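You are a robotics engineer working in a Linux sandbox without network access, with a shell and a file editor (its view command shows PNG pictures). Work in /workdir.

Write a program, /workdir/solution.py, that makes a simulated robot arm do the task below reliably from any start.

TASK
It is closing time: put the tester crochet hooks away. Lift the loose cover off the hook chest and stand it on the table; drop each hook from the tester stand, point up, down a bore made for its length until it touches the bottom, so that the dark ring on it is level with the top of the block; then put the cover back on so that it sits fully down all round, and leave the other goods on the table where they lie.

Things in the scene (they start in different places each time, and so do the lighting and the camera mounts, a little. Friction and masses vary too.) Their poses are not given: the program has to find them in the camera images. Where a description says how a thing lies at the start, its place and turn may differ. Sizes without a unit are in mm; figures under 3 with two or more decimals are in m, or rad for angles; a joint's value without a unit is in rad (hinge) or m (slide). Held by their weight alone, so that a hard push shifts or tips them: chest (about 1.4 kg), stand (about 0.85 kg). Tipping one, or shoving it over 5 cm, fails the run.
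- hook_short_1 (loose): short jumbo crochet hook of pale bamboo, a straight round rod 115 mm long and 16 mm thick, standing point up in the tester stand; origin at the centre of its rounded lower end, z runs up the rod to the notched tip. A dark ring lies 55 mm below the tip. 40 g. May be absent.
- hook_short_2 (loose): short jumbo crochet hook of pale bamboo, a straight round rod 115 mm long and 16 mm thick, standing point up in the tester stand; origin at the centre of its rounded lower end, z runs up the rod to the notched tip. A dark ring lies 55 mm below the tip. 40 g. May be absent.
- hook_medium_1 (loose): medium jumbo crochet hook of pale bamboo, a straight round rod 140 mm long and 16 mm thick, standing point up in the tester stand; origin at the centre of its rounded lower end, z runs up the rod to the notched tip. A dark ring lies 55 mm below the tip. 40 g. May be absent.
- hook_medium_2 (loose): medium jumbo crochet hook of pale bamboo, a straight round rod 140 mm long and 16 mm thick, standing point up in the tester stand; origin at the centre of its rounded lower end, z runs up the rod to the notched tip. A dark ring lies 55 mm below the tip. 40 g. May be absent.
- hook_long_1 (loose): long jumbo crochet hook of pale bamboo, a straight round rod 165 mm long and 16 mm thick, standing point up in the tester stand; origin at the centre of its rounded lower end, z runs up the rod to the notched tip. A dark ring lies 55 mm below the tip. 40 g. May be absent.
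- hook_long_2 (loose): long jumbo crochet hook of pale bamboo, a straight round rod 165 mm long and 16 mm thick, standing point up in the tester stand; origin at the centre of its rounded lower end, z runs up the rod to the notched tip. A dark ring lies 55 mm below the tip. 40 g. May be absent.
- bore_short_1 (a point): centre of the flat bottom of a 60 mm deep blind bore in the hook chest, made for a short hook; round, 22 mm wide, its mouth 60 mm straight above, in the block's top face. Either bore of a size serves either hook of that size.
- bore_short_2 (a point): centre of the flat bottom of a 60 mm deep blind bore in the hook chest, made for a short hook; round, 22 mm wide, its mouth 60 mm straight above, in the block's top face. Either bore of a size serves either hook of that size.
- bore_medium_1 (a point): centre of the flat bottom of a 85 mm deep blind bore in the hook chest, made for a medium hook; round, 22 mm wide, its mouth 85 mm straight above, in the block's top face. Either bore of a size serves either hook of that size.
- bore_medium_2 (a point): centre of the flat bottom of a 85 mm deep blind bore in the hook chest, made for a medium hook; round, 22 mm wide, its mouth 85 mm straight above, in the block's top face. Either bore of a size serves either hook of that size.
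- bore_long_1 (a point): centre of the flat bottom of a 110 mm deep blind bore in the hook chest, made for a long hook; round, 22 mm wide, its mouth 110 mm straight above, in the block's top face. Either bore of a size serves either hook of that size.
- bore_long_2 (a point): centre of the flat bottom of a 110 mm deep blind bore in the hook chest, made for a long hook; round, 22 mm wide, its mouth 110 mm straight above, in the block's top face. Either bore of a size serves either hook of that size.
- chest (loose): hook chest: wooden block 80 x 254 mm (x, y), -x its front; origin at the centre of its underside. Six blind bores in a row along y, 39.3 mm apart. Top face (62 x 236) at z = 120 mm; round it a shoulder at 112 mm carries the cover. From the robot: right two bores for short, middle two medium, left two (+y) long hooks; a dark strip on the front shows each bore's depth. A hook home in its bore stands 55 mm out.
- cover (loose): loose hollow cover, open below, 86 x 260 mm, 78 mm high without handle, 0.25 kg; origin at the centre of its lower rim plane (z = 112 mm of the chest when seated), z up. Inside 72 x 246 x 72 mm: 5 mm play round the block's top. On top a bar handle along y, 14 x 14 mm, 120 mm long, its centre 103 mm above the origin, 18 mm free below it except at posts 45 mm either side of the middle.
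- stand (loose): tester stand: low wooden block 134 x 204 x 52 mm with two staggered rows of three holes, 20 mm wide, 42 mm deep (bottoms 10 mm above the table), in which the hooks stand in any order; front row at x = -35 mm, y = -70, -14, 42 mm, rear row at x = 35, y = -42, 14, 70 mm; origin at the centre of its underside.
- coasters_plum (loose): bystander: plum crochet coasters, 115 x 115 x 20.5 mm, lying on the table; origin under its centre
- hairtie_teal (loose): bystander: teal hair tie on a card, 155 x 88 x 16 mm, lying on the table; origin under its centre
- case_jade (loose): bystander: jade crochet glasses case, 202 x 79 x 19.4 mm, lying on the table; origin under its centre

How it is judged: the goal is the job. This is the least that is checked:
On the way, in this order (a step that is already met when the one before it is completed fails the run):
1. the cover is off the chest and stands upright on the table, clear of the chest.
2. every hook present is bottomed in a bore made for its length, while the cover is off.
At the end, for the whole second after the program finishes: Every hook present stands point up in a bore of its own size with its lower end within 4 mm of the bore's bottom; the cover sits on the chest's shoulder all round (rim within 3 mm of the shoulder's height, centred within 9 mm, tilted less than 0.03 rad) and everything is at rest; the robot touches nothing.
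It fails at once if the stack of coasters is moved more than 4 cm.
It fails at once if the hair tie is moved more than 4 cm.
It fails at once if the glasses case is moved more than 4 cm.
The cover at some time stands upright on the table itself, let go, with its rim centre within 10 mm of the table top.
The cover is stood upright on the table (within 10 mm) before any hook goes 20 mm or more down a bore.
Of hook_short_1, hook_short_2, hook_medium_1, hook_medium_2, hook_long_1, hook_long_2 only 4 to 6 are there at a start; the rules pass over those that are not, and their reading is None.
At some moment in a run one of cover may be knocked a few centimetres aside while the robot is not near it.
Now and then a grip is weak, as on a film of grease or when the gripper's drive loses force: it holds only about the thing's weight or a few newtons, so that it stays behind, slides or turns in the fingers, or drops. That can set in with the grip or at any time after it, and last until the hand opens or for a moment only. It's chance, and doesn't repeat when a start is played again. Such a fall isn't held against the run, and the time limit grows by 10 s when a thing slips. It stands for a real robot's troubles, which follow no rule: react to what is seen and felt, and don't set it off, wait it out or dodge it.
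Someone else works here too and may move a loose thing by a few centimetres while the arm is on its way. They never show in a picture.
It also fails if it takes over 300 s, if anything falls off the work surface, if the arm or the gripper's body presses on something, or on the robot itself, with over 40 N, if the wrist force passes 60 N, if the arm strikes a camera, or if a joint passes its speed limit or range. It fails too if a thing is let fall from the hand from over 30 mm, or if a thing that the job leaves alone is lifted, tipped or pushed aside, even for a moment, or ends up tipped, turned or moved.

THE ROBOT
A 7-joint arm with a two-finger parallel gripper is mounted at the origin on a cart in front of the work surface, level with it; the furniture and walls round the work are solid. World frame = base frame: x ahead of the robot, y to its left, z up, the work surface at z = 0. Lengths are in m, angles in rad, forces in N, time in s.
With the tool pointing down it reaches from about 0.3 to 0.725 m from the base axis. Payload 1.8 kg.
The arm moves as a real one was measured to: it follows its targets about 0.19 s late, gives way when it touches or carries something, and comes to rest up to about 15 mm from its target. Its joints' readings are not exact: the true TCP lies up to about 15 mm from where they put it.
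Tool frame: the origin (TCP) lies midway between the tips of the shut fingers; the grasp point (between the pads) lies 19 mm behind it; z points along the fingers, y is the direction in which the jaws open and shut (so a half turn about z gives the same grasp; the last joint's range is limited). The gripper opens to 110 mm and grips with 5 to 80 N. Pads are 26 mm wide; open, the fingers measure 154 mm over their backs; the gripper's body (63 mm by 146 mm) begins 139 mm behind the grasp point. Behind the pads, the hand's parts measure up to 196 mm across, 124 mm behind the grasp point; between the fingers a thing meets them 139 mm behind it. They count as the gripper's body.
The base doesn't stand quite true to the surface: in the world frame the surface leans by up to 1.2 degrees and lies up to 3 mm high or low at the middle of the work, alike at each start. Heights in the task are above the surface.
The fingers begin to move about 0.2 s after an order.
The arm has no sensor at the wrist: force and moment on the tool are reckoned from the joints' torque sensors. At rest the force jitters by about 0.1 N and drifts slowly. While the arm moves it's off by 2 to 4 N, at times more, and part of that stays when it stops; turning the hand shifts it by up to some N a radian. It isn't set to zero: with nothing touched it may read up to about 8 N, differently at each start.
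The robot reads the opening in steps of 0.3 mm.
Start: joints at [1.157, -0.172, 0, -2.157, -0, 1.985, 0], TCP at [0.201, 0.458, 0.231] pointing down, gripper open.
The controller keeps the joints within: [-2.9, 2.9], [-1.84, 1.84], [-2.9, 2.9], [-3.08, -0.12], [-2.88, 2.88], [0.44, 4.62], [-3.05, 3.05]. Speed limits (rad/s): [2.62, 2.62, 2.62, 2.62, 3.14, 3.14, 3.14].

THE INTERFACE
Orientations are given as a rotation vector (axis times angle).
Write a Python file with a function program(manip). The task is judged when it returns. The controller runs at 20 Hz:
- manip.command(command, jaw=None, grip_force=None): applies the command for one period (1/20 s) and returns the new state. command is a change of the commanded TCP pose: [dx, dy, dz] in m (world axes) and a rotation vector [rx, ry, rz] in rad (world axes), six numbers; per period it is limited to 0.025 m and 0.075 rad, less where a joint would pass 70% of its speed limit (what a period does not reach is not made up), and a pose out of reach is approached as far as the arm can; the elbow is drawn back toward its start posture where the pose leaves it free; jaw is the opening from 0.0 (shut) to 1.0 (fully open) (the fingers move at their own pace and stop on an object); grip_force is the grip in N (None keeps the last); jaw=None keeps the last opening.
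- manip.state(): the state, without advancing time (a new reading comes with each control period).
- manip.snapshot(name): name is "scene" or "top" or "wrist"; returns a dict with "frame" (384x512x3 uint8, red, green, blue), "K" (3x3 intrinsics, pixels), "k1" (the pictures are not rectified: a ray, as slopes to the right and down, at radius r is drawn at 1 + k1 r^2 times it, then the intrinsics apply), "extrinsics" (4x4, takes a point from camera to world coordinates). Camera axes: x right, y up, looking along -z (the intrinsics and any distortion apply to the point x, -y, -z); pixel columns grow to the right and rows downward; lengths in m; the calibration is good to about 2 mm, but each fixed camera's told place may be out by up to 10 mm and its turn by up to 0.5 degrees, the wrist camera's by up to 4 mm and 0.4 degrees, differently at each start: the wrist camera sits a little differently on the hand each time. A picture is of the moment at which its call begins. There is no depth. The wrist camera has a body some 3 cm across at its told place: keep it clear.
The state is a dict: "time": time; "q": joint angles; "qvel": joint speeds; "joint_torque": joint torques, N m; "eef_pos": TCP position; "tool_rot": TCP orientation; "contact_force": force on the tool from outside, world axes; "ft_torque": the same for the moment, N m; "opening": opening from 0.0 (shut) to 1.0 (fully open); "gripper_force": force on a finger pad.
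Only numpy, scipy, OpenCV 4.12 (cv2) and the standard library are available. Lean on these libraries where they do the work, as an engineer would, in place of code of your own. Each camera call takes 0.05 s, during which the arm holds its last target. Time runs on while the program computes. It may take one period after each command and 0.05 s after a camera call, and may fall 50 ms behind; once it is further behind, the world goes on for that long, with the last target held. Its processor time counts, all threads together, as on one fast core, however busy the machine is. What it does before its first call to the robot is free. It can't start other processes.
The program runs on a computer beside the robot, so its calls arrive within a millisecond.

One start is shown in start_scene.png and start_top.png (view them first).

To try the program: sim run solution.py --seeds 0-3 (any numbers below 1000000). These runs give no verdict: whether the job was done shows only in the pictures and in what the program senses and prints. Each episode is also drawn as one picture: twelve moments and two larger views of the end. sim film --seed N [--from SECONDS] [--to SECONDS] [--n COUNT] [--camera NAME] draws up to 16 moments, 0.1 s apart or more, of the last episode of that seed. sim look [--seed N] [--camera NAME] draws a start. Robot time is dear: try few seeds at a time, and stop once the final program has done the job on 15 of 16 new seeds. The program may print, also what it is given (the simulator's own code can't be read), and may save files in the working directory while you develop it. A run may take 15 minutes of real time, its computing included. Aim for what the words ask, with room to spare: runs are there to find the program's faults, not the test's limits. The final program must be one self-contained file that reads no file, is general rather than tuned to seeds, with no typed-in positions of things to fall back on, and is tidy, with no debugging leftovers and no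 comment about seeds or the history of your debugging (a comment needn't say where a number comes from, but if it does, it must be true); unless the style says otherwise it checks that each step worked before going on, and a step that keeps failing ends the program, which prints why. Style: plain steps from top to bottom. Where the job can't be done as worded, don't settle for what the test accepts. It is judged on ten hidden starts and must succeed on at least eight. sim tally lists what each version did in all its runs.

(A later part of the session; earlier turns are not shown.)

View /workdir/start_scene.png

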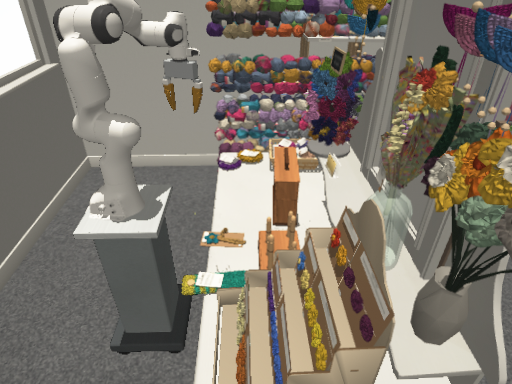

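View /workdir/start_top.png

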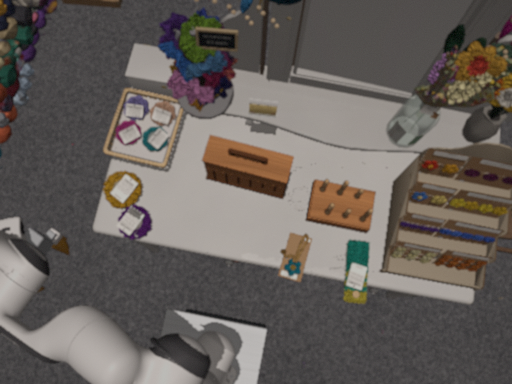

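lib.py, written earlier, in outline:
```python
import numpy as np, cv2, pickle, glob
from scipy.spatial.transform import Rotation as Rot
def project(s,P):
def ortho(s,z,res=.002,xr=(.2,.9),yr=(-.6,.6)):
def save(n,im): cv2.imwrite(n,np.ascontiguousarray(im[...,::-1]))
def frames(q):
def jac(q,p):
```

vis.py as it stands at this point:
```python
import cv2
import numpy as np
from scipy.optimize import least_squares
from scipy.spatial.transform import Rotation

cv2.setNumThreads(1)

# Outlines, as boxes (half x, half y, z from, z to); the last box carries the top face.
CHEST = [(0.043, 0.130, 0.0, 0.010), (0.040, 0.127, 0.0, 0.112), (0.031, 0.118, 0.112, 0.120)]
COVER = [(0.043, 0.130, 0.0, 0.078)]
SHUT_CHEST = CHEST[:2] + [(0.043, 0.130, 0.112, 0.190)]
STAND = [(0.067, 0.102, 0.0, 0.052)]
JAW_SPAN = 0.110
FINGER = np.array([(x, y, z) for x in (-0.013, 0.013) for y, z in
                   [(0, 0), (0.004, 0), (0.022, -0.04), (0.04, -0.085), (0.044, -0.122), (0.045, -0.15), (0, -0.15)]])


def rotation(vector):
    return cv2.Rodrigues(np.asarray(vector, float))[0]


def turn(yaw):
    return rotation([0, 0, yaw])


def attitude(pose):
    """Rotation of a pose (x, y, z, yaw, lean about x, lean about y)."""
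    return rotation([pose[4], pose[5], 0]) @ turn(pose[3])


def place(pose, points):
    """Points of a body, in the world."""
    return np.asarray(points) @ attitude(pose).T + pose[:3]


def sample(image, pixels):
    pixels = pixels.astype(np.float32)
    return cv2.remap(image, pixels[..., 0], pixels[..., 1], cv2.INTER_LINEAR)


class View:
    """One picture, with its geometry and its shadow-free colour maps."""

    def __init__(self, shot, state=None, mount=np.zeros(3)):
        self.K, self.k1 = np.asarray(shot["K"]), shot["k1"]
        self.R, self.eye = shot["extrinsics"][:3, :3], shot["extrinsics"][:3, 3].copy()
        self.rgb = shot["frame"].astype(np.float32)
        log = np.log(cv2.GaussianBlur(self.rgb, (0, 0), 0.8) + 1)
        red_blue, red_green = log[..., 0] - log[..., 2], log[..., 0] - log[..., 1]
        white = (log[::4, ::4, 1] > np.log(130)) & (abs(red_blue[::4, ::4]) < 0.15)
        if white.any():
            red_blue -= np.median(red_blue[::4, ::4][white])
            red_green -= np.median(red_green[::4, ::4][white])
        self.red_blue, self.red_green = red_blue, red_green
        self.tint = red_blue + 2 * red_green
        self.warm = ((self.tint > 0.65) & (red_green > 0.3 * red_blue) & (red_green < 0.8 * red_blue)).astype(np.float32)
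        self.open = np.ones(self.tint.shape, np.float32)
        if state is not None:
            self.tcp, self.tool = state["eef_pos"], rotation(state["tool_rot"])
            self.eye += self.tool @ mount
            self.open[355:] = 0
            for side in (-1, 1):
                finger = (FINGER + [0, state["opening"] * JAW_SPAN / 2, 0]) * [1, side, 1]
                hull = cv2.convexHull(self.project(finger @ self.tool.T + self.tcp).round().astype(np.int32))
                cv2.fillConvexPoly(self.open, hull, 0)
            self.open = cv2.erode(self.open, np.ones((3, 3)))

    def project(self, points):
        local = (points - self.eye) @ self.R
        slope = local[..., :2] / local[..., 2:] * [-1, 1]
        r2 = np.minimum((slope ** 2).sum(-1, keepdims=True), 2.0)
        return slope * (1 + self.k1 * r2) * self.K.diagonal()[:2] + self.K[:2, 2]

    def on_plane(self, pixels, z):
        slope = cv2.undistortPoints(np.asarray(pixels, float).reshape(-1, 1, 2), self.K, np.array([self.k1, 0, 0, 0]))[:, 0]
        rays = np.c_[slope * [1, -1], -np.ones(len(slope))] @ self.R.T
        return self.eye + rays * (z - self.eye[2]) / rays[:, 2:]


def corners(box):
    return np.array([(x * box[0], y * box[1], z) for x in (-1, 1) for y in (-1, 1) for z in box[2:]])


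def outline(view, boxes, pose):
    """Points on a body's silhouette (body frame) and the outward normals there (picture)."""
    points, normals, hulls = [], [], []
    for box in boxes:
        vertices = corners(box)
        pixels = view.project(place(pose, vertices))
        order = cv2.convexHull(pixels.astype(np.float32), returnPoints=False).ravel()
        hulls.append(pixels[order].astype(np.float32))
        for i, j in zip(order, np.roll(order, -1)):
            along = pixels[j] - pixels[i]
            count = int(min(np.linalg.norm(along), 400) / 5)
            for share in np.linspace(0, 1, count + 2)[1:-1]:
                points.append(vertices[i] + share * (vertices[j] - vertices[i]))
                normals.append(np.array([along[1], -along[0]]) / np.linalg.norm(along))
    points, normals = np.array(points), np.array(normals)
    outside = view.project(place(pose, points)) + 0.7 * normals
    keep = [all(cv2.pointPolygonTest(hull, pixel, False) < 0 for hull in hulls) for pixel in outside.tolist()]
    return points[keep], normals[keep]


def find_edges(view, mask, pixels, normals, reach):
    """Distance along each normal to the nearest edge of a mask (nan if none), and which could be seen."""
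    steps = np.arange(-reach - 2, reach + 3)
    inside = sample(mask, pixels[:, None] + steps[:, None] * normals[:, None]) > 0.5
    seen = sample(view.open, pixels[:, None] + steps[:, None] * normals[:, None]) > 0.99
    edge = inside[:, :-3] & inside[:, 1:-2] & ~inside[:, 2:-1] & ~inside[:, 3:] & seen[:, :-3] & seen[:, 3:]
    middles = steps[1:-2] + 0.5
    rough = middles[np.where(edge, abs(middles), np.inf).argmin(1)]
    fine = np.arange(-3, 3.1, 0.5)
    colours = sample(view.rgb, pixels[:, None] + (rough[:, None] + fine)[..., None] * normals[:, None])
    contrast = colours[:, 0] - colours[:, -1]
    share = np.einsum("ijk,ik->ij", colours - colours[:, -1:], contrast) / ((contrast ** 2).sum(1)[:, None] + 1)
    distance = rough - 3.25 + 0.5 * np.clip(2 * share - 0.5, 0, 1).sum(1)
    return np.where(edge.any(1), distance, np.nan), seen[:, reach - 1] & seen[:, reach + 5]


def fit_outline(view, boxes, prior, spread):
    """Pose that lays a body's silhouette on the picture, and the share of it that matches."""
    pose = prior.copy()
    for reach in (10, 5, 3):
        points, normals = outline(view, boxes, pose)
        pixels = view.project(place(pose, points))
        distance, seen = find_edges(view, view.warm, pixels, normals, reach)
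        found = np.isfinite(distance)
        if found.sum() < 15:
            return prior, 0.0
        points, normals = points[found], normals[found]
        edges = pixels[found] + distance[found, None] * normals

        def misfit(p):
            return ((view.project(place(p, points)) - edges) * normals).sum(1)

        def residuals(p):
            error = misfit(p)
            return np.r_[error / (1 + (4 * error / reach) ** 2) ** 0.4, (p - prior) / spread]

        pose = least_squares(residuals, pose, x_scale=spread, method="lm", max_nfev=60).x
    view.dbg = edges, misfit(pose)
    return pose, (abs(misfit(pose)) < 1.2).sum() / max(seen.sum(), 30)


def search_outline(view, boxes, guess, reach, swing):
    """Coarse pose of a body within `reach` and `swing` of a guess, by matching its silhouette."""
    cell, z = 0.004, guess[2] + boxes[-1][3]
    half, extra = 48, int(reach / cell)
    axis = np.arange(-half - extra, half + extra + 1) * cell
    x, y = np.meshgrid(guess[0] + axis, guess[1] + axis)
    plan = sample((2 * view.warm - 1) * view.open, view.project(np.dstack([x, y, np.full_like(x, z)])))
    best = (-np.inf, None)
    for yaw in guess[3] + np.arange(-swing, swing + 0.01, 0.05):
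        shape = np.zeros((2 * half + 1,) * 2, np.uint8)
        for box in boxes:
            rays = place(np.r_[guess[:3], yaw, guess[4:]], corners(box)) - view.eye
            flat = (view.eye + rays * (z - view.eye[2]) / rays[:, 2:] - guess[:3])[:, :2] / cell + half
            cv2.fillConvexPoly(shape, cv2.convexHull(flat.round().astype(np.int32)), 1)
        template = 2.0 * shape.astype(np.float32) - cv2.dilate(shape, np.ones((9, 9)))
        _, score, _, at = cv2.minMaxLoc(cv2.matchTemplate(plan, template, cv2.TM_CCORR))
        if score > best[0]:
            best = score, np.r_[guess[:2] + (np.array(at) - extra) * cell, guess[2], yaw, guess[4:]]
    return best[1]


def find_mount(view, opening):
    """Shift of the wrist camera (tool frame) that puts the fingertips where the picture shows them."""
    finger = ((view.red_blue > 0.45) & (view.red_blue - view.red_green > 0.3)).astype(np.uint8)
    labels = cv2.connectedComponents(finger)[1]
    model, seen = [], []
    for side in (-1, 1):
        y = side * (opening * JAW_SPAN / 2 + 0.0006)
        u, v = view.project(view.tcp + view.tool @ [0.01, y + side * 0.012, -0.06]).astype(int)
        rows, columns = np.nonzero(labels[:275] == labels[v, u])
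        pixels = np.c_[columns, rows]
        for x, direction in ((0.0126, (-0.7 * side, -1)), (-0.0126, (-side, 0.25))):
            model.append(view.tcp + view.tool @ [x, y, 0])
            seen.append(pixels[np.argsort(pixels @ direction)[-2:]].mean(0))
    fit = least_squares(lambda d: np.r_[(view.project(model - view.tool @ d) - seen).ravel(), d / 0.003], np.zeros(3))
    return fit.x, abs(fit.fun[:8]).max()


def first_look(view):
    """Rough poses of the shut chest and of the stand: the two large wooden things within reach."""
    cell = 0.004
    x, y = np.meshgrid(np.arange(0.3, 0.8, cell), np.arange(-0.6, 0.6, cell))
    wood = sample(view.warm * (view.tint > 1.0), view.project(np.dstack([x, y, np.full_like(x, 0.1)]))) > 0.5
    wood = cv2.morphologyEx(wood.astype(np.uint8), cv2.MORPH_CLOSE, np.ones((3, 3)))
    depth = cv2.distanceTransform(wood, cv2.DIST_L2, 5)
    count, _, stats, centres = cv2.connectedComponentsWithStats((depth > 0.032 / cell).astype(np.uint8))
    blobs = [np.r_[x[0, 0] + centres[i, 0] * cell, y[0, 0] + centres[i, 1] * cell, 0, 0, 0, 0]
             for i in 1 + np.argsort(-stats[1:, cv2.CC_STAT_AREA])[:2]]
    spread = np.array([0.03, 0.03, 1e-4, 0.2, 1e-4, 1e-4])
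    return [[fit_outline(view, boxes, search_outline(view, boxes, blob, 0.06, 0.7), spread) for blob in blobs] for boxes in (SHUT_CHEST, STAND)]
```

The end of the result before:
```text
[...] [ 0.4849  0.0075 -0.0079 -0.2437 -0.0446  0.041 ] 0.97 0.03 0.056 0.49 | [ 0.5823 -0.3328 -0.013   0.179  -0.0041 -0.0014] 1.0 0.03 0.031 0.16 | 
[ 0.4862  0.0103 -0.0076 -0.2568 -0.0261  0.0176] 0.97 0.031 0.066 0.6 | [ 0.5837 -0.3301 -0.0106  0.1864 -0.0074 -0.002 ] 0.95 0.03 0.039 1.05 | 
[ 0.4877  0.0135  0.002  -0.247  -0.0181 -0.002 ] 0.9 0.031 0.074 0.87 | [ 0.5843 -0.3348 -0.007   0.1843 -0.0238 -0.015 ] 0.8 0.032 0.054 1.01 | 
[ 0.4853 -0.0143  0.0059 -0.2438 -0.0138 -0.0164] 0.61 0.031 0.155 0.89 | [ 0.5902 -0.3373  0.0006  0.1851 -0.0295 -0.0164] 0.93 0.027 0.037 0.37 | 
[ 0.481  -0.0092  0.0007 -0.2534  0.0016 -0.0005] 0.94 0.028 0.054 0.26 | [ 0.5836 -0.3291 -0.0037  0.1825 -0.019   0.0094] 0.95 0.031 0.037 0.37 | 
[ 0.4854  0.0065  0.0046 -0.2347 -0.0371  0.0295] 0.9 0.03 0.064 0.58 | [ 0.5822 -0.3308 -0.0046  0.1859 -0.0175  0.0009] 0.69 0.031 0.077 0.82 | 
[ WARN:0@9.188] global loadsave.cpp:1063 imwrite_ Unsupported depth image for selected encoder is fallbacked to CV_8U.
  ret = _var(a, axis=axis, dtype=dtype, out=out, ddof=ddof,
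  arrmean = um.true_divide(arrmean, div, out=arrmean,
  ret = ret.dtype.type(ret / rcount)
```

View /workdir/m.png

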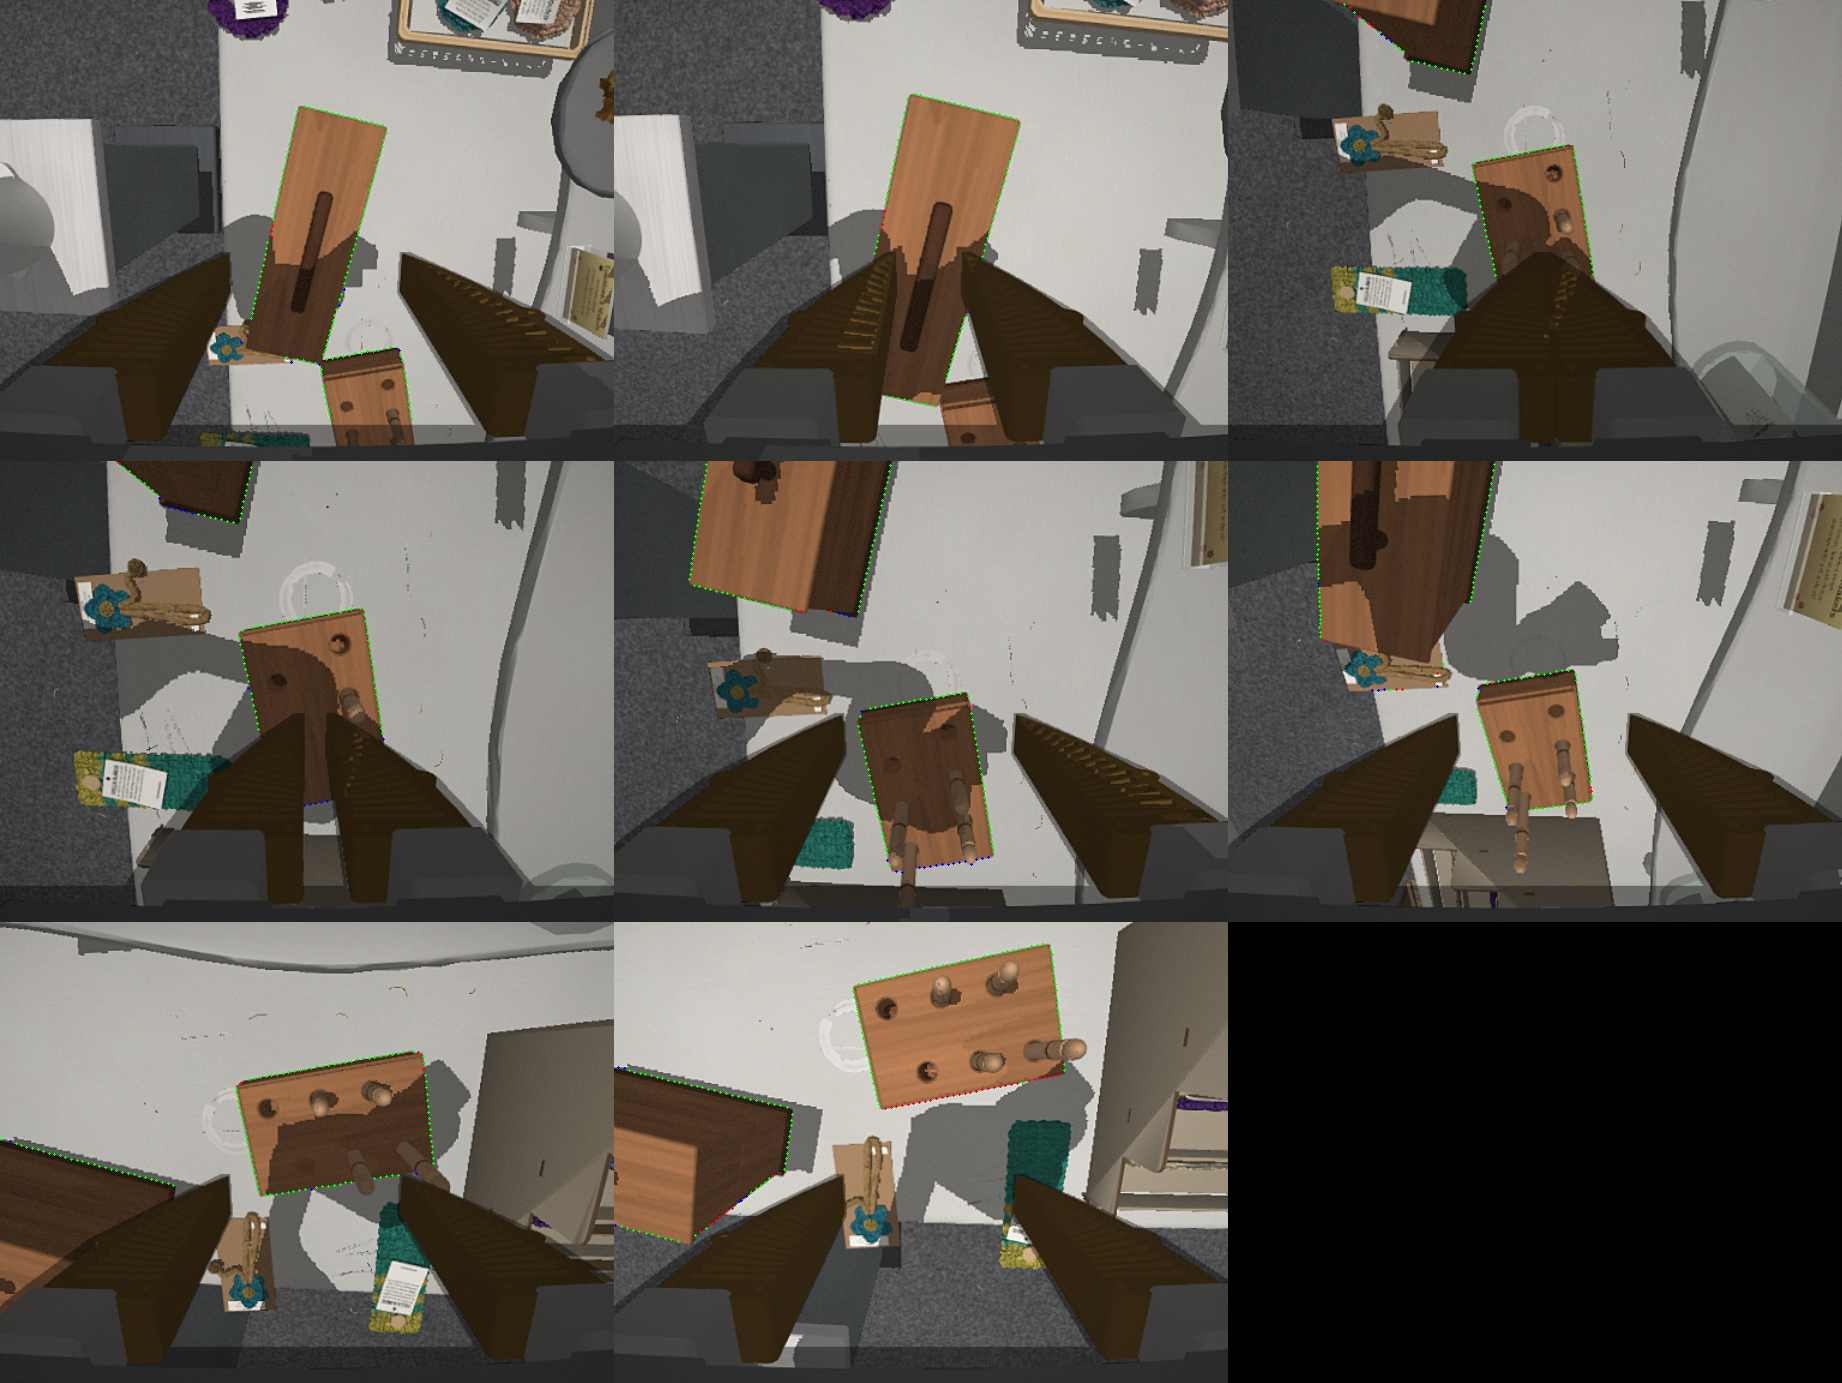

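```bash
cd /workdir; cat > t2.py <<'E'
from lib import *
from vis import *
log,S=pickle.load(open('d/p1.pkl','rb'))
mount,_=find_mount(View(S[0]['wrist'],S[0]['state']),1)
V=[View(s['wrist'],s['state'],mount) for s in S[3:]]
p=np.array([.584,-.332,-.005,.184,-.015,0])
for ins in (0,.002,.003,.004,.005,.006):
  for h in (.01,.03,.044,.048):
    b=[(.067,.102,0,h),(.067-ins,.102-ins,h,.052)];o=[];P=[]
    for v in V:
        q,sc=fit_outline(v,b,p,np.array([.02,.02,.01,.1,.01,.01]));o.append(np.mean(np.minimum(abs(v.dbg[1]),2)));P.append(q)
    print(ins,h,np.round(o,2),np.mean(o).round(3),np.mean(P,0),np.std(P,0))
g=lambda im:(255*(im/255.)**.55).astype('u1')
save('m.png',cv2.resize(g(np.hstack([S[6]['wrist']['frame'][165:245,195:305],S[7]['wrist']['frame'][100:180,190:300]])),None,fx=8,fy=8,interpolation=cv2.INTER_CUBIC))
E
python3 t2.py
```

View /workdir/m.png

```text
0 0.01 [0.11 0.28 0.5  0.32 0.22 0.59] 0.335 [ 0.5843 -0.3324 -0.0063  0.184  -0.0197 -0.0019] [0.0028 0.0026 0.0048 0.0024 0.0025 0.0048]
0 0.03 [0.12 0.28 0.51 0.3  0.24 0.59] 0.339 [ 0.5843 -0.3324 -0.0064  0.1836 -0.0209 -0.0002] [0.0026 0.0028 0.0046 0.002  0.0021 0.0055]
0 0.044 [0.22 0.34 0.46 0.29 0.26 0.59] 0.36 [ 0.5843 -0.3324 -0.006   0.1836 -0.0221 -0.0024] [0.0025 0.0029 0.0037 0.0024 0.0019 0.003 ]
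0 0.048 [0.19 0.31 0.43 0.3  0.35 0.47] 0.342 [ 0.5843 -0.332  -0.0059  0.1836 -0.0217 -0.0012] [0.0023 0.0029 0.0041 0.0023 0.0023 0.003 ]
0.002 0.01 [0.11 0.21 0.17 0.21 0.32 0.31] 0.221 [ 0.5844 -0.3307  0.0036  0.1832 -0.0188  0.0011] [0.0024 0.0013 0.0026 0.0017 0.0023 0.0025]
0.002 0.03 [0.15 0.28 0.18 0.29 0.33 0.29] 0.252 [ 0.5845 -0.3309  0.0037  0.1838 -0.0191 -0.0003] [0.0023 0.0016 0.0018 0.0021 0.0025 0.0043]
0.002 0.044 [0.25 0.32 0.31 0.21 0.3  0.44] 0.304 [ 0.5841 -0.3315  0.002   0.1829 -0.0216  0.0002] [0.0023 0.002  0.0027 0.0021 0.0038 0.0035]
0.002 0.048 [0.11 0.45 0.51 0.3  0.32 0.55] 0.374 [ 0.5843 -0.332  -0.0016  0.1826 -0.0208 -0.0012] [0.0023 0.0022 0.0046 0.0024 0.0043 0.0037]
0.003 0.01 [0.1  0.15 0.29 0.27 0.37 0.17] 0.225 [ 0.5845 -0.3301  0.0078  0.1844 -0.0163  0.0006] [0.0022 0.0012 0.0015 0.0024 0.0032 0.0039]
0.003 0.03 [0.15 0.13 0.2  0.26 0.38 0.34] 0.244 [ 0.5843 -0.3304  0.0074  0.1836 -0.0167 -0.0005] [0.0021 0.0015 0.0012 0.0023 0.0042 0.0063]
0.003 0.044 [0.11 0.31 0.39 0.25 0.28 0.54] 0.314 [ 0.5842 -0.3314  0.0017  0.1826 -0.0202 -0.0007] [0.0021 0.0016 0.0044 0.0021 0.0035 0.0037]
0.003 0.048 [0.11 0.42 0.68 0.4  0.23 0.49] 0.388 [ 0.5842 -0.3314 -0.0019  0.1842 -0.0204 -0.0017] [0.0025 0.0022 0.0059 0.0028 0.0049 0.0036]
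0.004 0.01 [0.15 0.31 0.42 0.34 0.43 0.19] 0.309 [ 0.5844 -0.3294  0.0127  0.1847 -0.0151  0.0027] [0.0022 0.0011 0.0015 0.0024 0.0033 0.0068]
0.004 0.03 [0.11 0.29 0.38 0.27 0.46 0.22] 0.286 [ 0.584  -0.3299  0.0106  0.1833 -0.0158  0.0012] [0.002  0.0015 0.0013 0.002  0.0018 0.007 ]
0.004 0.044 [0.11 0.44 0.51 0.29 0.27 0.49] 0.349 [ 0.5842 -0.3313  0.0001  0.1836 -0.0188 -0.0015] [0.0022 0.002  0.0042 0.0025 0.0026 0.0015]
0.004 0.048 [0.11 0.31 0.64 0.41 0.23 0.49] 0.366 [ 0.5845 -0.3326 -0.0032  0.1836 -0.0207 -0.0014] [0.0024 0.0036 0.0052 0.0024 0.0055 0.0036]
0.005 0.01 [0.14 0.31 0.49 0.37 0.5  0.26] 0.346 [ 0.5844 -0.329   0.0167  0.1853 -0.0132 -0.002 ] [0.0021 0.0012 0.0027 0.0029 0.0038 0.0063]
0.005 0.03 [0.11 0.24 0.3  0.34 0.43 0.23] 0.273 [ 0.5838 -0.3296  0.0121  0.1831 -0.0154  0.002 ] [0.0018 0.0014 0.0026 0.0025 0.0018 0.0036]
0.005 0.044 [0.11 0.42 0.64 0.38 0.22 0.49] 0.375 [ 0.5843 -0.3322  0.      0.1834 -0.0191 -0.0006] [0.0021 0.0032 0.004  0.0025 0.0028 0.0016]
0.005 0.048 [0.11 0.31 0.52 0.44 0.23 0.49] 0.351 [ 0.5843 -0.3317 -0.0033  0.1836 -0.0206 -0.0015] [0.0024 0.0023 0.0053 0.0024 0.0056 0.0036]
0.006 0.01 [0.18 0.17 0.56 0.4  0.56 0.24] 0.351 [ 0.5841 -0.3284  0.0207  0.1857 -0.0118  0.002 ] [0.0019 0.0015 0.0043 0.0035 0.0055 0.0065]
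0.006 0.03 [0.11 0.15 0.31 0.24 0.44 0.38] 0.273 [ 0.5839 -0.3295  0.0135  0.1832 -0.0162  0.0028] [0.0017 0.0014 0.0033 0.0021 0.0029 0.0048]
0.006 0.044 [0.11 0.31 0.57 0.43 0.22 0.49] 0.355 [ 0.5843 -0.3323 -0.      0.1831 -0.0186 -0.0003] [0.0021 0.0034 0.004  0.0025 0.0024 0.0011]
0.006 0.048 [0.11 0.31 0.52 0.49 0.23 0.49] 0.36 [ 0.5843 -0.3317 -0.0033  0.1837 -0.0205 -0.0015] [0.0024 0.0023 0.0051 0.0024 0.0054 0.0035]
```

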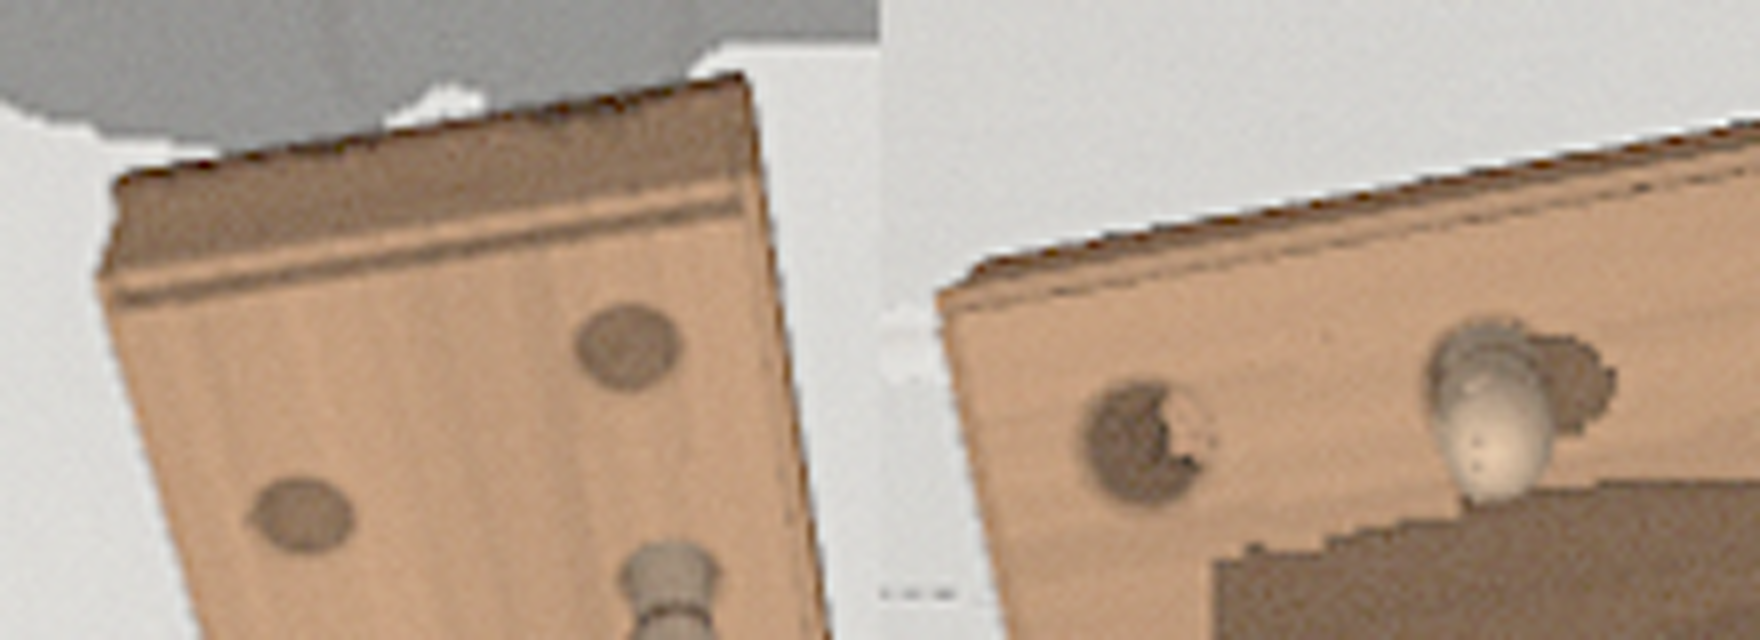

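```bash
cd /workdir; cat > t2.py <<'E'
from lib import *
from vis import *
log,S=pickle.load(open('d/p1.pkl','rb'))
mount,_=find_mount(View(S[0]['wrist'],S[0]['state']),1)
V=[View(s['wrist'],s['state'],mount) for s in S[3:]]
p=np.array([.584,-.331,.002,.184,-.018,0])
R=[]
for pl in (0,.001,.002,.003):
 for bd in (0,.002):
  for h in (.04,.043,.046):
    b=[(.067+pl-bd,.102+pl-bd,0,.006),(.067-bd,.102-bd,0,h),(.062,.097,h,.052)];o=[];P=[]
    for v in V:
        q,sc=fit_outline(v,b,p,np.array([.02,.02,.01,.1,.01,.01]));o.append(np.mean(np.minimum(abs(v.dbg[1]),2)));P.append(q)
    print(pl,bd,h,np.round(o,2),np.mean(o).round(3),np.mean(P,0),np.std(P,0))
E
python3 t2.py
```

```text
0 0 0.04 [0.11 0.28 0.4  0.27 0.21 0.65] 0.317 [ 0.584  -0.3308  0.0055  0.1842 -0.021  -0.0022] [0.0023 0.0012 0.0044 0.0023 0.0024 0.0034]
0 0 0.043 [0.11 0.38 0.44 0.3  0.21 0.49] 0.321 [ 0.5843 -0.331   0.0015  0.1841 -0.0218 -0.0019] [0.0024 0.0016 0.0047 0.0023 0.0026 0.0039]
0 0 0.046 [0.1  0.27 0.64 0.36 0.21 0.58] 0.361 [ 0.584  -0.3311  0.0016  0.1844 -0.0234 -0.0021] [0.0027 0.0014 0.006  0.0025 0.0051 0.0044]
0 0.002 0.04 [0.2  0.18 0.22 0.3  0.23 0.31] 0.239 [ 0.5843 -0.3276  0.0154  0.1831 -0.0194 -0.0006] [0.0023 0.002  0.0022 0.0019 0.0061 0.0026]
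0 0.002 0.043 [0.11 0.19 0.26 0.29 0.22 0.32] 0.23 [ 0.5844 -0.3279  0.0132  0.1833 -0.0188 -0.0012] [0.0023 0.0019 0.0031 0.002  0.0034 0.0032]
0 0.002 0.046 [0.1  0.37 0.26 0.33 0.27 0.38] 0.287 [ 0.5845 -0.3282  0.0106  0.1833 -0.0199 -0.0034] [0.0024 0.0017 0.0037 0.002  0.0043 0.004 ]
0.001 0 0.04 [0.2  0.36 0.4  0.24 0.32 0.65] 0.359 [ 0.5839 -0.3313  0.0054  0.1835 -0.0219 -0.0016] [0.0022 0.0014 0.0039 0.0024 0.0035 0.0026]
0.001 0 0.043 [0.2  0.45 0.5  0.25 0.35 0.49] 0.373 [ 0.5842 -0.3315  0.0013  0.1835 -0.0222 -0.0009] [0.0022 0.0019 0.0041 0.0023 0.0031 0.0024]
0.001 0 0.046 [0.2  0.36 0.66 0.36 0.36 0.58] 0.418 [ 0.5839 -0.3317  0.0011  0.1839 -0.0238 -0.0014] [0.0025 0.0018 0.0054 0.0027 0.0056 0.0034]
0.001 0.002 0.04 [0.28 0.27 0.3  0.27 0.33 0.31] 0.293 [ 0.5842 -0.328   0.0151  0.1832 -0.0193  0.0003] [0.0023 0.0018 0.0021 0.0015 0.0062 0.0029]
0.001 0.002 0.043 [0.21 0.25 0.32 0.26 0.29 0.32] 0.273 [ 0.5843 -0.3283  0.013   0.1832 -0.0188  0.    ] [0.0022 0.0017 0.0028 0.0018 0.003  0.0023]
0.001 0.002 0.046 [0.21 0.41 0.29 0.29 0.31 0.38] 0.315 [ 0.5844 -0.3287  0.0103  0.1832 -0.0206 -0.0021] [0.0023 0.0014 0.0032 0.0019 0.0033 0.0025]
0.002 0 0.04 [0.11 0.24 0.25 0.23 0.44 0.65] 0.32 [ 0.5839 -0.3325  0.0049  0.1831 -0.0214  0.0002] [0.0022 0.002  0.0034 0.0027 0.0025 0.0044]
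0.002 0 0.043 [0.1  0.42 0.35 0.24 0.52 0.49] 0.354 [ 0.5841 -0.3326  0.0015  0.1839 -0.0224 -0.0011] [0.0022 0.0026 0.0039 0.0021 0.0033 0.0041]
0.002 0 0.046 [0.1  0.3  0.46 0.31 0.53 0.58] 0.381 [ 0.584  -0.333   0.0004  0.1844 -0.0238 -0.0016] [0.0025 0.0026 0.0045 0.003  0.0052 0.0043]
0.002 0.002 0.04 [0.22 0.27 0.38 0.29 0.44 0.31] 0.319 [ 0.5842 -0.329   0.0153  0.1835 -0.02   -0.0008] [0.002  0.0016 0.0017 0.0018 0.0056 0.0048]
0.002 0.002 0.043 [0.1  0.14 0.36 0.25 0.32 0.32] 0.25 [ 0.5843 -0.3293  0.0124  0.1831 -0.018   0.0009] [0.002  0.0015 0.0025 0.0021 0.0041 0.0066]
0.002 0.002 0.046 [0.1  0.22 0.2  0.28 0.26 0.38] 0.242 [ 0.5843 -0.3299  0.0098  0.1831 -0.0209  0.0009] [0.0022 0.0012 0.0025 0.0018 0.0028 0.0011]
0.003 0 0.04 [0.16 0.18 0.2  0.2  0.55 0.66] 0.325 [ 0.5837 -0.3339  0.0035  0.1837 -0.0214 -0.0008] [0.0021 0.0023 0.0028 0.0019 0.003  0.0028]
0.003 0 0.043 [0.19 0.37 0.27 0.26 0.62 0.49] 0.367 [ 0.584  -0.3336  0.0012  0.184  -0.0227 -0.0013] [0.0022 0.0033 0.0029 0.0017 0.0043 0.0038]
0.003 0 0.046 [0.1  0.26 0.37 0.42 0.63 0.58] 0.393 [ 0.5838 -0.334  -0.0002  0.1838 -0.0243  0.0001] [0.0025 0.0033 0.0039 0.0021 0.0058 0.0021]
0.003 0.002 0.04 [0.23 0.28 0.37 0.24 0.55 0.31] 0.329 [ 0.584  -0.3301  0.0147  0.1841 -0.0204 -0.0001] [0.0018 0.0014 0.0009 0.0017 0.0051 0.0059]
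0.003 0.002 0.043 [0.19 0.2  0.39 0.21 0.49 0.32] 0.3 [ 0.5842 -0.3307  0.0112  0.1838 -0.0186 -0.0005] [0.0018 0.001  0.002  0.0019 0.0027 0.0057]
0.003 0.002 0.046 [0.1  0.16 0.25 0.3  0.39 0.38] 0.265 [ 0.5842 -0.3308  0.0089  0.1837 -0.0206  0.0008] [0.002  0.0014 0.0017 0.0023 0.0028 0.0036]
```

```bash
cd /workdir; sed -i 's/^STAND = .*/STAND = [(0.067, 0.102, 0.0, 0.006), (0.066, 0.1015, 0.0, 0.043), (0.062, 0.097, 0.043, 0.052)]/' vis.py
cat > arm.py <<'E'

PERIOD = 0.05
LINKS = [(0, 0.333, 0), (0, 0, -1), (0, 0.316, 1), (0.0825, 0, 1), (-0.0825, 0.384, -1), (0, 0, 1), (0.088, 0, 1)]
STICTION = np.array([0.003, 0.012, 0.003, 0.018, 0.013, 0.019, 0.008])


def jacobian(q, point):
    frame, columns = np.eye(4), []
    for (a, d, twist), angle in zip(LINKS, q):
        ca, sa, c, s = 1 - abs(twist), twist, np.cos(angle), np.sin(angle)
        frame = frame @ [[c, -s, 0, a], [s * ca, c * ca, -sa, -d * sa], [s * sa, c * sa, ca, d * ca], [0, 0, 0, 1]]
        columns.append(np.r_[frame[:3, 3], frame[:3, 2]])
    origins, axes = np.hsplit(np.array(columns), 2)
    return np.c_[np.cross(axes, point - origins), axes].T


def difference(a, b):
    """Shift and rotation vector that take pose b to pose a."""
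    return np.r_[a[0] - b[0], Rotation.from_matrix(a[1] @ b[1].T).as_rotvec()]


def shifted(pose, change):
    return pose[0] + change[:3], rotation(change[3:]) @ pose[1]


def hand_down(yaw):
    """Tool pointing down, jaws across a body of that yaw, camera on its +y side."""
    return turn(yaw + np.pi / 2) @ np.diag([1.0, -1.0, -1.0])


class Arm:
    def __init__(self, manip):
        self.manip, self.state = manip, manip.state()
        self.goal = self.sent = self.pose
        self.past = [self.goal] * 5
        self.trim = np.zeros(7)
        self.jaw, self.grip, self.mount = 1.0, 20.0, np.zeros(3)

    @property
    def pose(self):
        return self.state["eef_pos"], rotation(self.state["tool_rot"])

    def step(self, goal=None, learn=True):
        """One control period: the goal, plus what overcomes the joints' friction and sag."""
        goal = self.goal if goal is None else goal
        J = jacobian(self.state["q"], self.state["eef_pos"])
        inverse = J.T @ np.linalg.inv(J @ J.T + 1e-4 * np.eye(6))
        error = inverse @ difference(self.past[-4], self.pose)
        speed = inverse @ difference(goal, self.goal) / PERIOD
        if learn:
            calm = 1 / (1 + (np.linalg.norm(speed) / 0.4) ** 2)
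            self.trim = np.clip(self.trim + 2.0 * PERIOD * calm * np.clip(error, -0.01, 0.01), -0.04, 0.04)
        push = STICTION * np.clip((0.25 * speed + error) / 0.004, -1, 1)
        change = difference(shifted(goal, J @ (push + self.trim)), self.sent)
        change /= max(1, np.linalg.norm(change[:3]) / 0.024, np.linalg.norm(change[3:]) / 0.07)
        self.state = self.manip.command(change, self.jaw, self.grip)
        self.sent, self.goal = shifted(self.sent, change), goal
        self.past = self.past[1:] + [goal]

    def wait(self, seconds):
        for _ in range(round(seconds / PERIOD)):
            self.step()

    def path(self, position, tool, speed):
        start = self.goal
        change = difference((position, start[1] if tool is None else tool), start)
        length = np.linalg.norm(change[:3])
        seconds = max(1.5 * length / speed, 1.5 * np.linalg.norm(change[3:]) / 0.9, np.sqrt(6 * length / 1.5), 0.2)
        share = np.linspace(0, 1, int(seconds / PERIOD) + 2)[1:]
        return [shifted(start, s * change) for s in share ** 2 * (3 - 2 * share)]

    def move(self, position, tool=None, speed=0.33, within=None):
        for goal in self.path(position, tool, speed):
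            self.step(goal)
        if within:
            self.settle(within)

    def settle(self, within):
        self.wait(0.2)
        for _ in range(30):
            error = difference(self.goal, self.pose)
            if max(np.linalg.norm(error[:3]), 0.15 * np.linalg.norm(error[3:])) < within and abs(self.state["qvel"][[1, 3, 4, 5]]).max() < 0.02:
                return
            self.step()

    def look(self):
        state = self.manip.state()
        return View(self.manip.snapshot("wrist"), state, self.mount)
E
cat > hooks.py <<'E'

HOLES = np.array([(-0.035, -0.070), (-0.035, -0.014), (-0.035, 0.042), (0.035, -0.042), (0.035, 0.014), (0.035, 0.070)])
LENGTHS = (0.115, 0.140, 0.165)
RADIUS = 0.008


def bamboo(view, wood):
    """Per pixel: 1 for a hook's colour, -1 for any other, 0 where the hand is in the way."""
    pale = np.minimum((0.83 * wood - view.tint) / (0.08 * wood), (view.tint - 0.42 * wood) / (0.12 * wood))
    hue = (view.red_green > 0.3 * view.red_blue) & (view.red_green < 0.8 * view.red_blue)
    return np.where(hue, np.clip(pale, -1, 1), -1).astype(np.float32) * view.open


def wood_tint(view, boxes, pose):
    x, y = np.meshgrid(np.linspace(-0.9, 0.9, 15) * boxes[-1][0], np.linspace(-0.9, 0.9, 25) * boxes[-1][1])
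    pixels = view.project(place(pose, np.dstack([x, y, np.full_like(x, boxes[-1][3])])))
    tints = sample(view.tint, pixels)[sample(view.open * view.warm, pixels) > 0.99]
    return np.percentile(tints, 60)


def rod_cover(view, pixels, ends):
    """How far each pixel is covered by a rod, given the centres of its two round ends."""
    (a, b), depth = view.project(ends), (view.eye - ends) @ view.R[:, 2]
    radius = view.K[0, 0] * RADIUS / depth
    share = np.clip((pixels - a) @ (b - a) / ((b - a) @ (b - a) + 1e-6), 0, 1)
    gap = np.hypot(*(pixels - a - share[:, None] * (b - a)).T)
    return np.clip(0.5 + (radius[0] + share * (radius[1] - radius[0]) - gap) / 2, 0, 1)


def window(view, points, margin):
    pixels = view.project(points)
    low = np.clip(pixels.min(0) - margin, 0, [511, 383]).astype(int)
    high = np.clip(pixels.max(0) + margin, 0, [511, 383]).astype(int)
    return np.mgrid[low[0]:high[0] + 1, low[1]:high[1] + 1].reshape(2, -1).T


def standing_rod(pose, hole, length, lean):
    """Ends of the visible part of a hook in the stand; `lean` is its slope along x and y."""
    axis = np.r_[lean, 1.0]
    return place(pose, np.r_[HOLES[hole], 0.018] + np.outer([0.037, length - 2 * RADIUS], axis))


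def survey(sights):
    """Length and lean of the hook in each hole, from several (view, stand pose) pairs."""
    maps = [bamboo(view, wood_tint(view, STAND, pose)) for view, pose in sights]
    hooks = {}
    for hole in list(range(6)) * 2:
        hooks.pop(hole, None)
        patches = []
        for (view, pose), colour in zip(sights, maps):
            pixels = window(view, standing_rod(pose, hole, LENGTHS[-1], (0, 0)), 24)
            value = colour[pixels[:, 1], pixels[:, 0]]
            for other, (length, lean) in hooks.items():
                value = value * (1 - rod_cover(view, pixels, standing_rod(pose, other, length, lean)))
            patches.append((view, pose, pixels, value))

        def cost(lean, length):
            return (lean @ lean) / 0.02 ** 2 - sum(rod_cover(view, pixels, standing_rod(pose, hole, length, lean)) @ value for view, pose, pixels, value in patches)

        fits = [(minimize(cost, [0, 0], (length,), "Nelder-Mead", options=dict(initial_simplex=[[-0.03, -0.03], [0.04, 0], [0, 0.04]], xatol=0.004, fatol=2)), length) for length in LENGTHS]
        fit, length = min(fits, key=lambda f: f[0].fun)
        print(hole, [(round(f.fun), f.x.round(3)) for f, _ in fits])
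        if fit.fun < -60 * len(sights):
            hooks[hole] = length, fit.x
    return hooks
E
sed -i 's/import least_squares/import least_squares, minimize/' vis.py
cat > t3.py <<'E'
from lib import *
import time
exec(open('vis.py').read()+open('hooks.py').read())
log,S=pickle.load(open('d/p1.pkl','rb'))
mount,_=find_mount(View(S[0]['wrist'],S[0]['state']),1)
V=[View(s['wrist'],s['state'],mount) for s in S[5:]]
p=np.array([.584,-.331,.003,.184,-.018,0])
G=[(v,fit_outline(v,STAND,p,np.array([.02,.02,.001,.1,.003,.003]))[0]) for v in V]
for g in (G[2:],G[:2],[G[0],G[3]]):
    t=time.time();print(survey(g),time.time()-t)
E
python3 t3.py
```

```text
0 [(-769, array([-0.013, -0.019])), (-1032, array([-0.007, -0.009])), (-1230, array([0.   , 0.012]))]
1 [(-605, array([-0.017, -0.004])), (-739, array([0.005, 0.009])), (-562, array([0.017, 0.026]))]
2 [(464, array([ 0.036, -0.021])), (590, array([ 0.041, -0.02 ])), (759, array([ 0.038, -0.02 ]))]
3 [(-669, array([0.001, 0.008])), (-489, array([-0.012,  0.031])), (-210, array([-0.015,  0.042]))]
4 [(-510, array([-0.  ,  0.01])), (-372, array([-0.029,  0.017])), (-165, array([-0.012,  0.015]))]
5 [(562, array([-0.052, -0.073])), (721, array([-0.077, -0.08 ])), (896, array([-0.129, -0.087]))]
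0 [(-769, array([-0.013, -0.019])), (-1032, array([-0.007, -0.009])), (-1230, array([0.   , 0.012]))]
1 [(-605, array([-0.017, -0.004])), (-739, array([0.005, 0.009])), (-562, array([0.017, 0.026]))]
2 [(464, array([ 0.036, -0.021])), (590, array([ 0.041, -0.02 ])), (759, array([ 0.038, -0.02 ]))]
3 [(-669, array([0.001, 0.008])), (-489, array([-0.012,  0.031])), (-210, array([-0.015,  0.042]))]
4 [(-510, array([-0.  ,  0.01])), (-372, array([-0.029,  0.017])), (-165, array([-0.012,  0.015]))]
5 [(562, array([-0.052, -0.073])), (721, array([-0.077, -0.08 ])), (896, array([-0.129, -0.087]))]
{0: (0.165, array([0.0002, 0.0119])), 1: (0.14, array([0.0047, 0.0086])), 3: (0.115, array([0.0009, 0.0078])), 4: (0.115, array([-0.0003,  0.0103]))} 0.612847089767456
0 [(-582, array([-0.033, -0.018])), (-693, array([-0.039, -0.039])), (-817, array([-0.036, -0.027]))]
1 [(-717, array([-0.053, -0.129])), (-889, array([-0.015, -0.012])), (-822, array([0.027, 0.114]))]
2 [(648, array([0.085, 0.083])), (688, array([ 0.092, -0.132])), (718, array([ 0.079, -0.166]))]
3 [(-647, array([-0.   , -0.005])), (-629, array([-0.   ,  0.152])), (-474, array([-0.001,  0.257]))]
4 [(-594, array([-0.   ,  0.012])), (-598, array([-0.   ,  0.076])), (-549, array([0.002, 0.079]))]
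5 [(602, array([0.   , 0.223])), (726, array([ 0.005, -0.153])), (754, array([ 0.004, -0.16 ]))]
0 [(-523, array([-0.025, -0.028])), (-630, array([-0.037, -0.05 ])), (-752, array([-0.036, -0.034]))]
1 [(-719, array([-0.053, -0.129])), (-892, array([-0.015, -0.012])), (-824, array([0.029, 0.118]))]
2 [(648, array([0.085, 0.083])), (687, array([ 0.092, -0.131])), (717, array([ 0.079, -0.164]))]
3 [(-480, array([ 0.001, -0.014])), (-417, array([0.   , 0.147])), (-231, array([-0.001,  0.255]))]
4 [(-596, array([-0.002,  0.009])), (-603, array([-0.   ,  0.075])), (-554, array([0.002, 0.079]))]
5 [(602, array([0.   , 0.223])), (726, array([ 0.005, -0.153])), (754, array([ 0.004, -0.173]))]
{0: (0.165, array([-0.036 , -0.0342])), 1: (0.14, array([-0.0146, -0.012 ])), 3: (0.115, array([ 0.0013, -0.0141])), 4: (0.14, array([-0.0002,  0.0746]))} 0.7451272010803223
0 [(-761, array([-0.027, -0.139])), (-919, array([-0.012, -0.069])), (-976, array([-0.   ,  0.009]))]
1 [(-703, array([-0.013, -0.04 ])), (-856, array([0.004, 0.006])), (-772, array([0.015, 0.04 ]))]
2 [(566, array([ 0.037, -0.016])), (707, array([ 0.041, -0.021])), (828, array([ 0.094, -0.033]))]
3 [(-782, array([0.007, 0.001])), (-579, array([-0.023,  0.053])), (-262, array([-0.02 ,  0.055]))]
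4 [(-665, array([0.003, 0.008])), (-563, array([-0.008,  0.016])), (-421, array([-0.005,  0.017]))]
5 [(644, array([-0.087, -0.026])), (814, array([-0.028, -0.068])), (949, array([-0.011, -0.08 ]))]
0 [(-751, array([-0.027, -0.14 ])), (-905, array([-0.011, -0.07 ])), (-958, array([0.001, 0.007]))]
1 [(-703, array([-0.013, -0.04 ])), (-857, array([0.004, 0.006])), (-772, array([0.015, 0.04 ]))]
2 [(566, array([ 0.037, -0.016])), (707, array([ 0.041, -0.021])), (828, array([ 0.094, -0.033]))]
3 [(-781, array([0.007, 0.001])), (-576, array([-0.023,  0.053])), (-259, array([-0.021,  0.056]))]
4 [(-665, array([0.003, 0.008])), (-563, array([-0.008,  0.016])), (-421, array([-0.005,  0.017]))]
5 [(644, array([-0.087, -0.026])), (814, array([-0.028, -0.068])), (949, array([-0.011, -0.08 ]))]
{0: (0.165, array([0.0011, 0.0071])), 1: (0.14, array([0.0038, 0.0063])), 3: (0.115, array([0.0065, 0.0005])), 4: (0.115, array([0.0027, 0.0081]))} 0.5826621055603027
```

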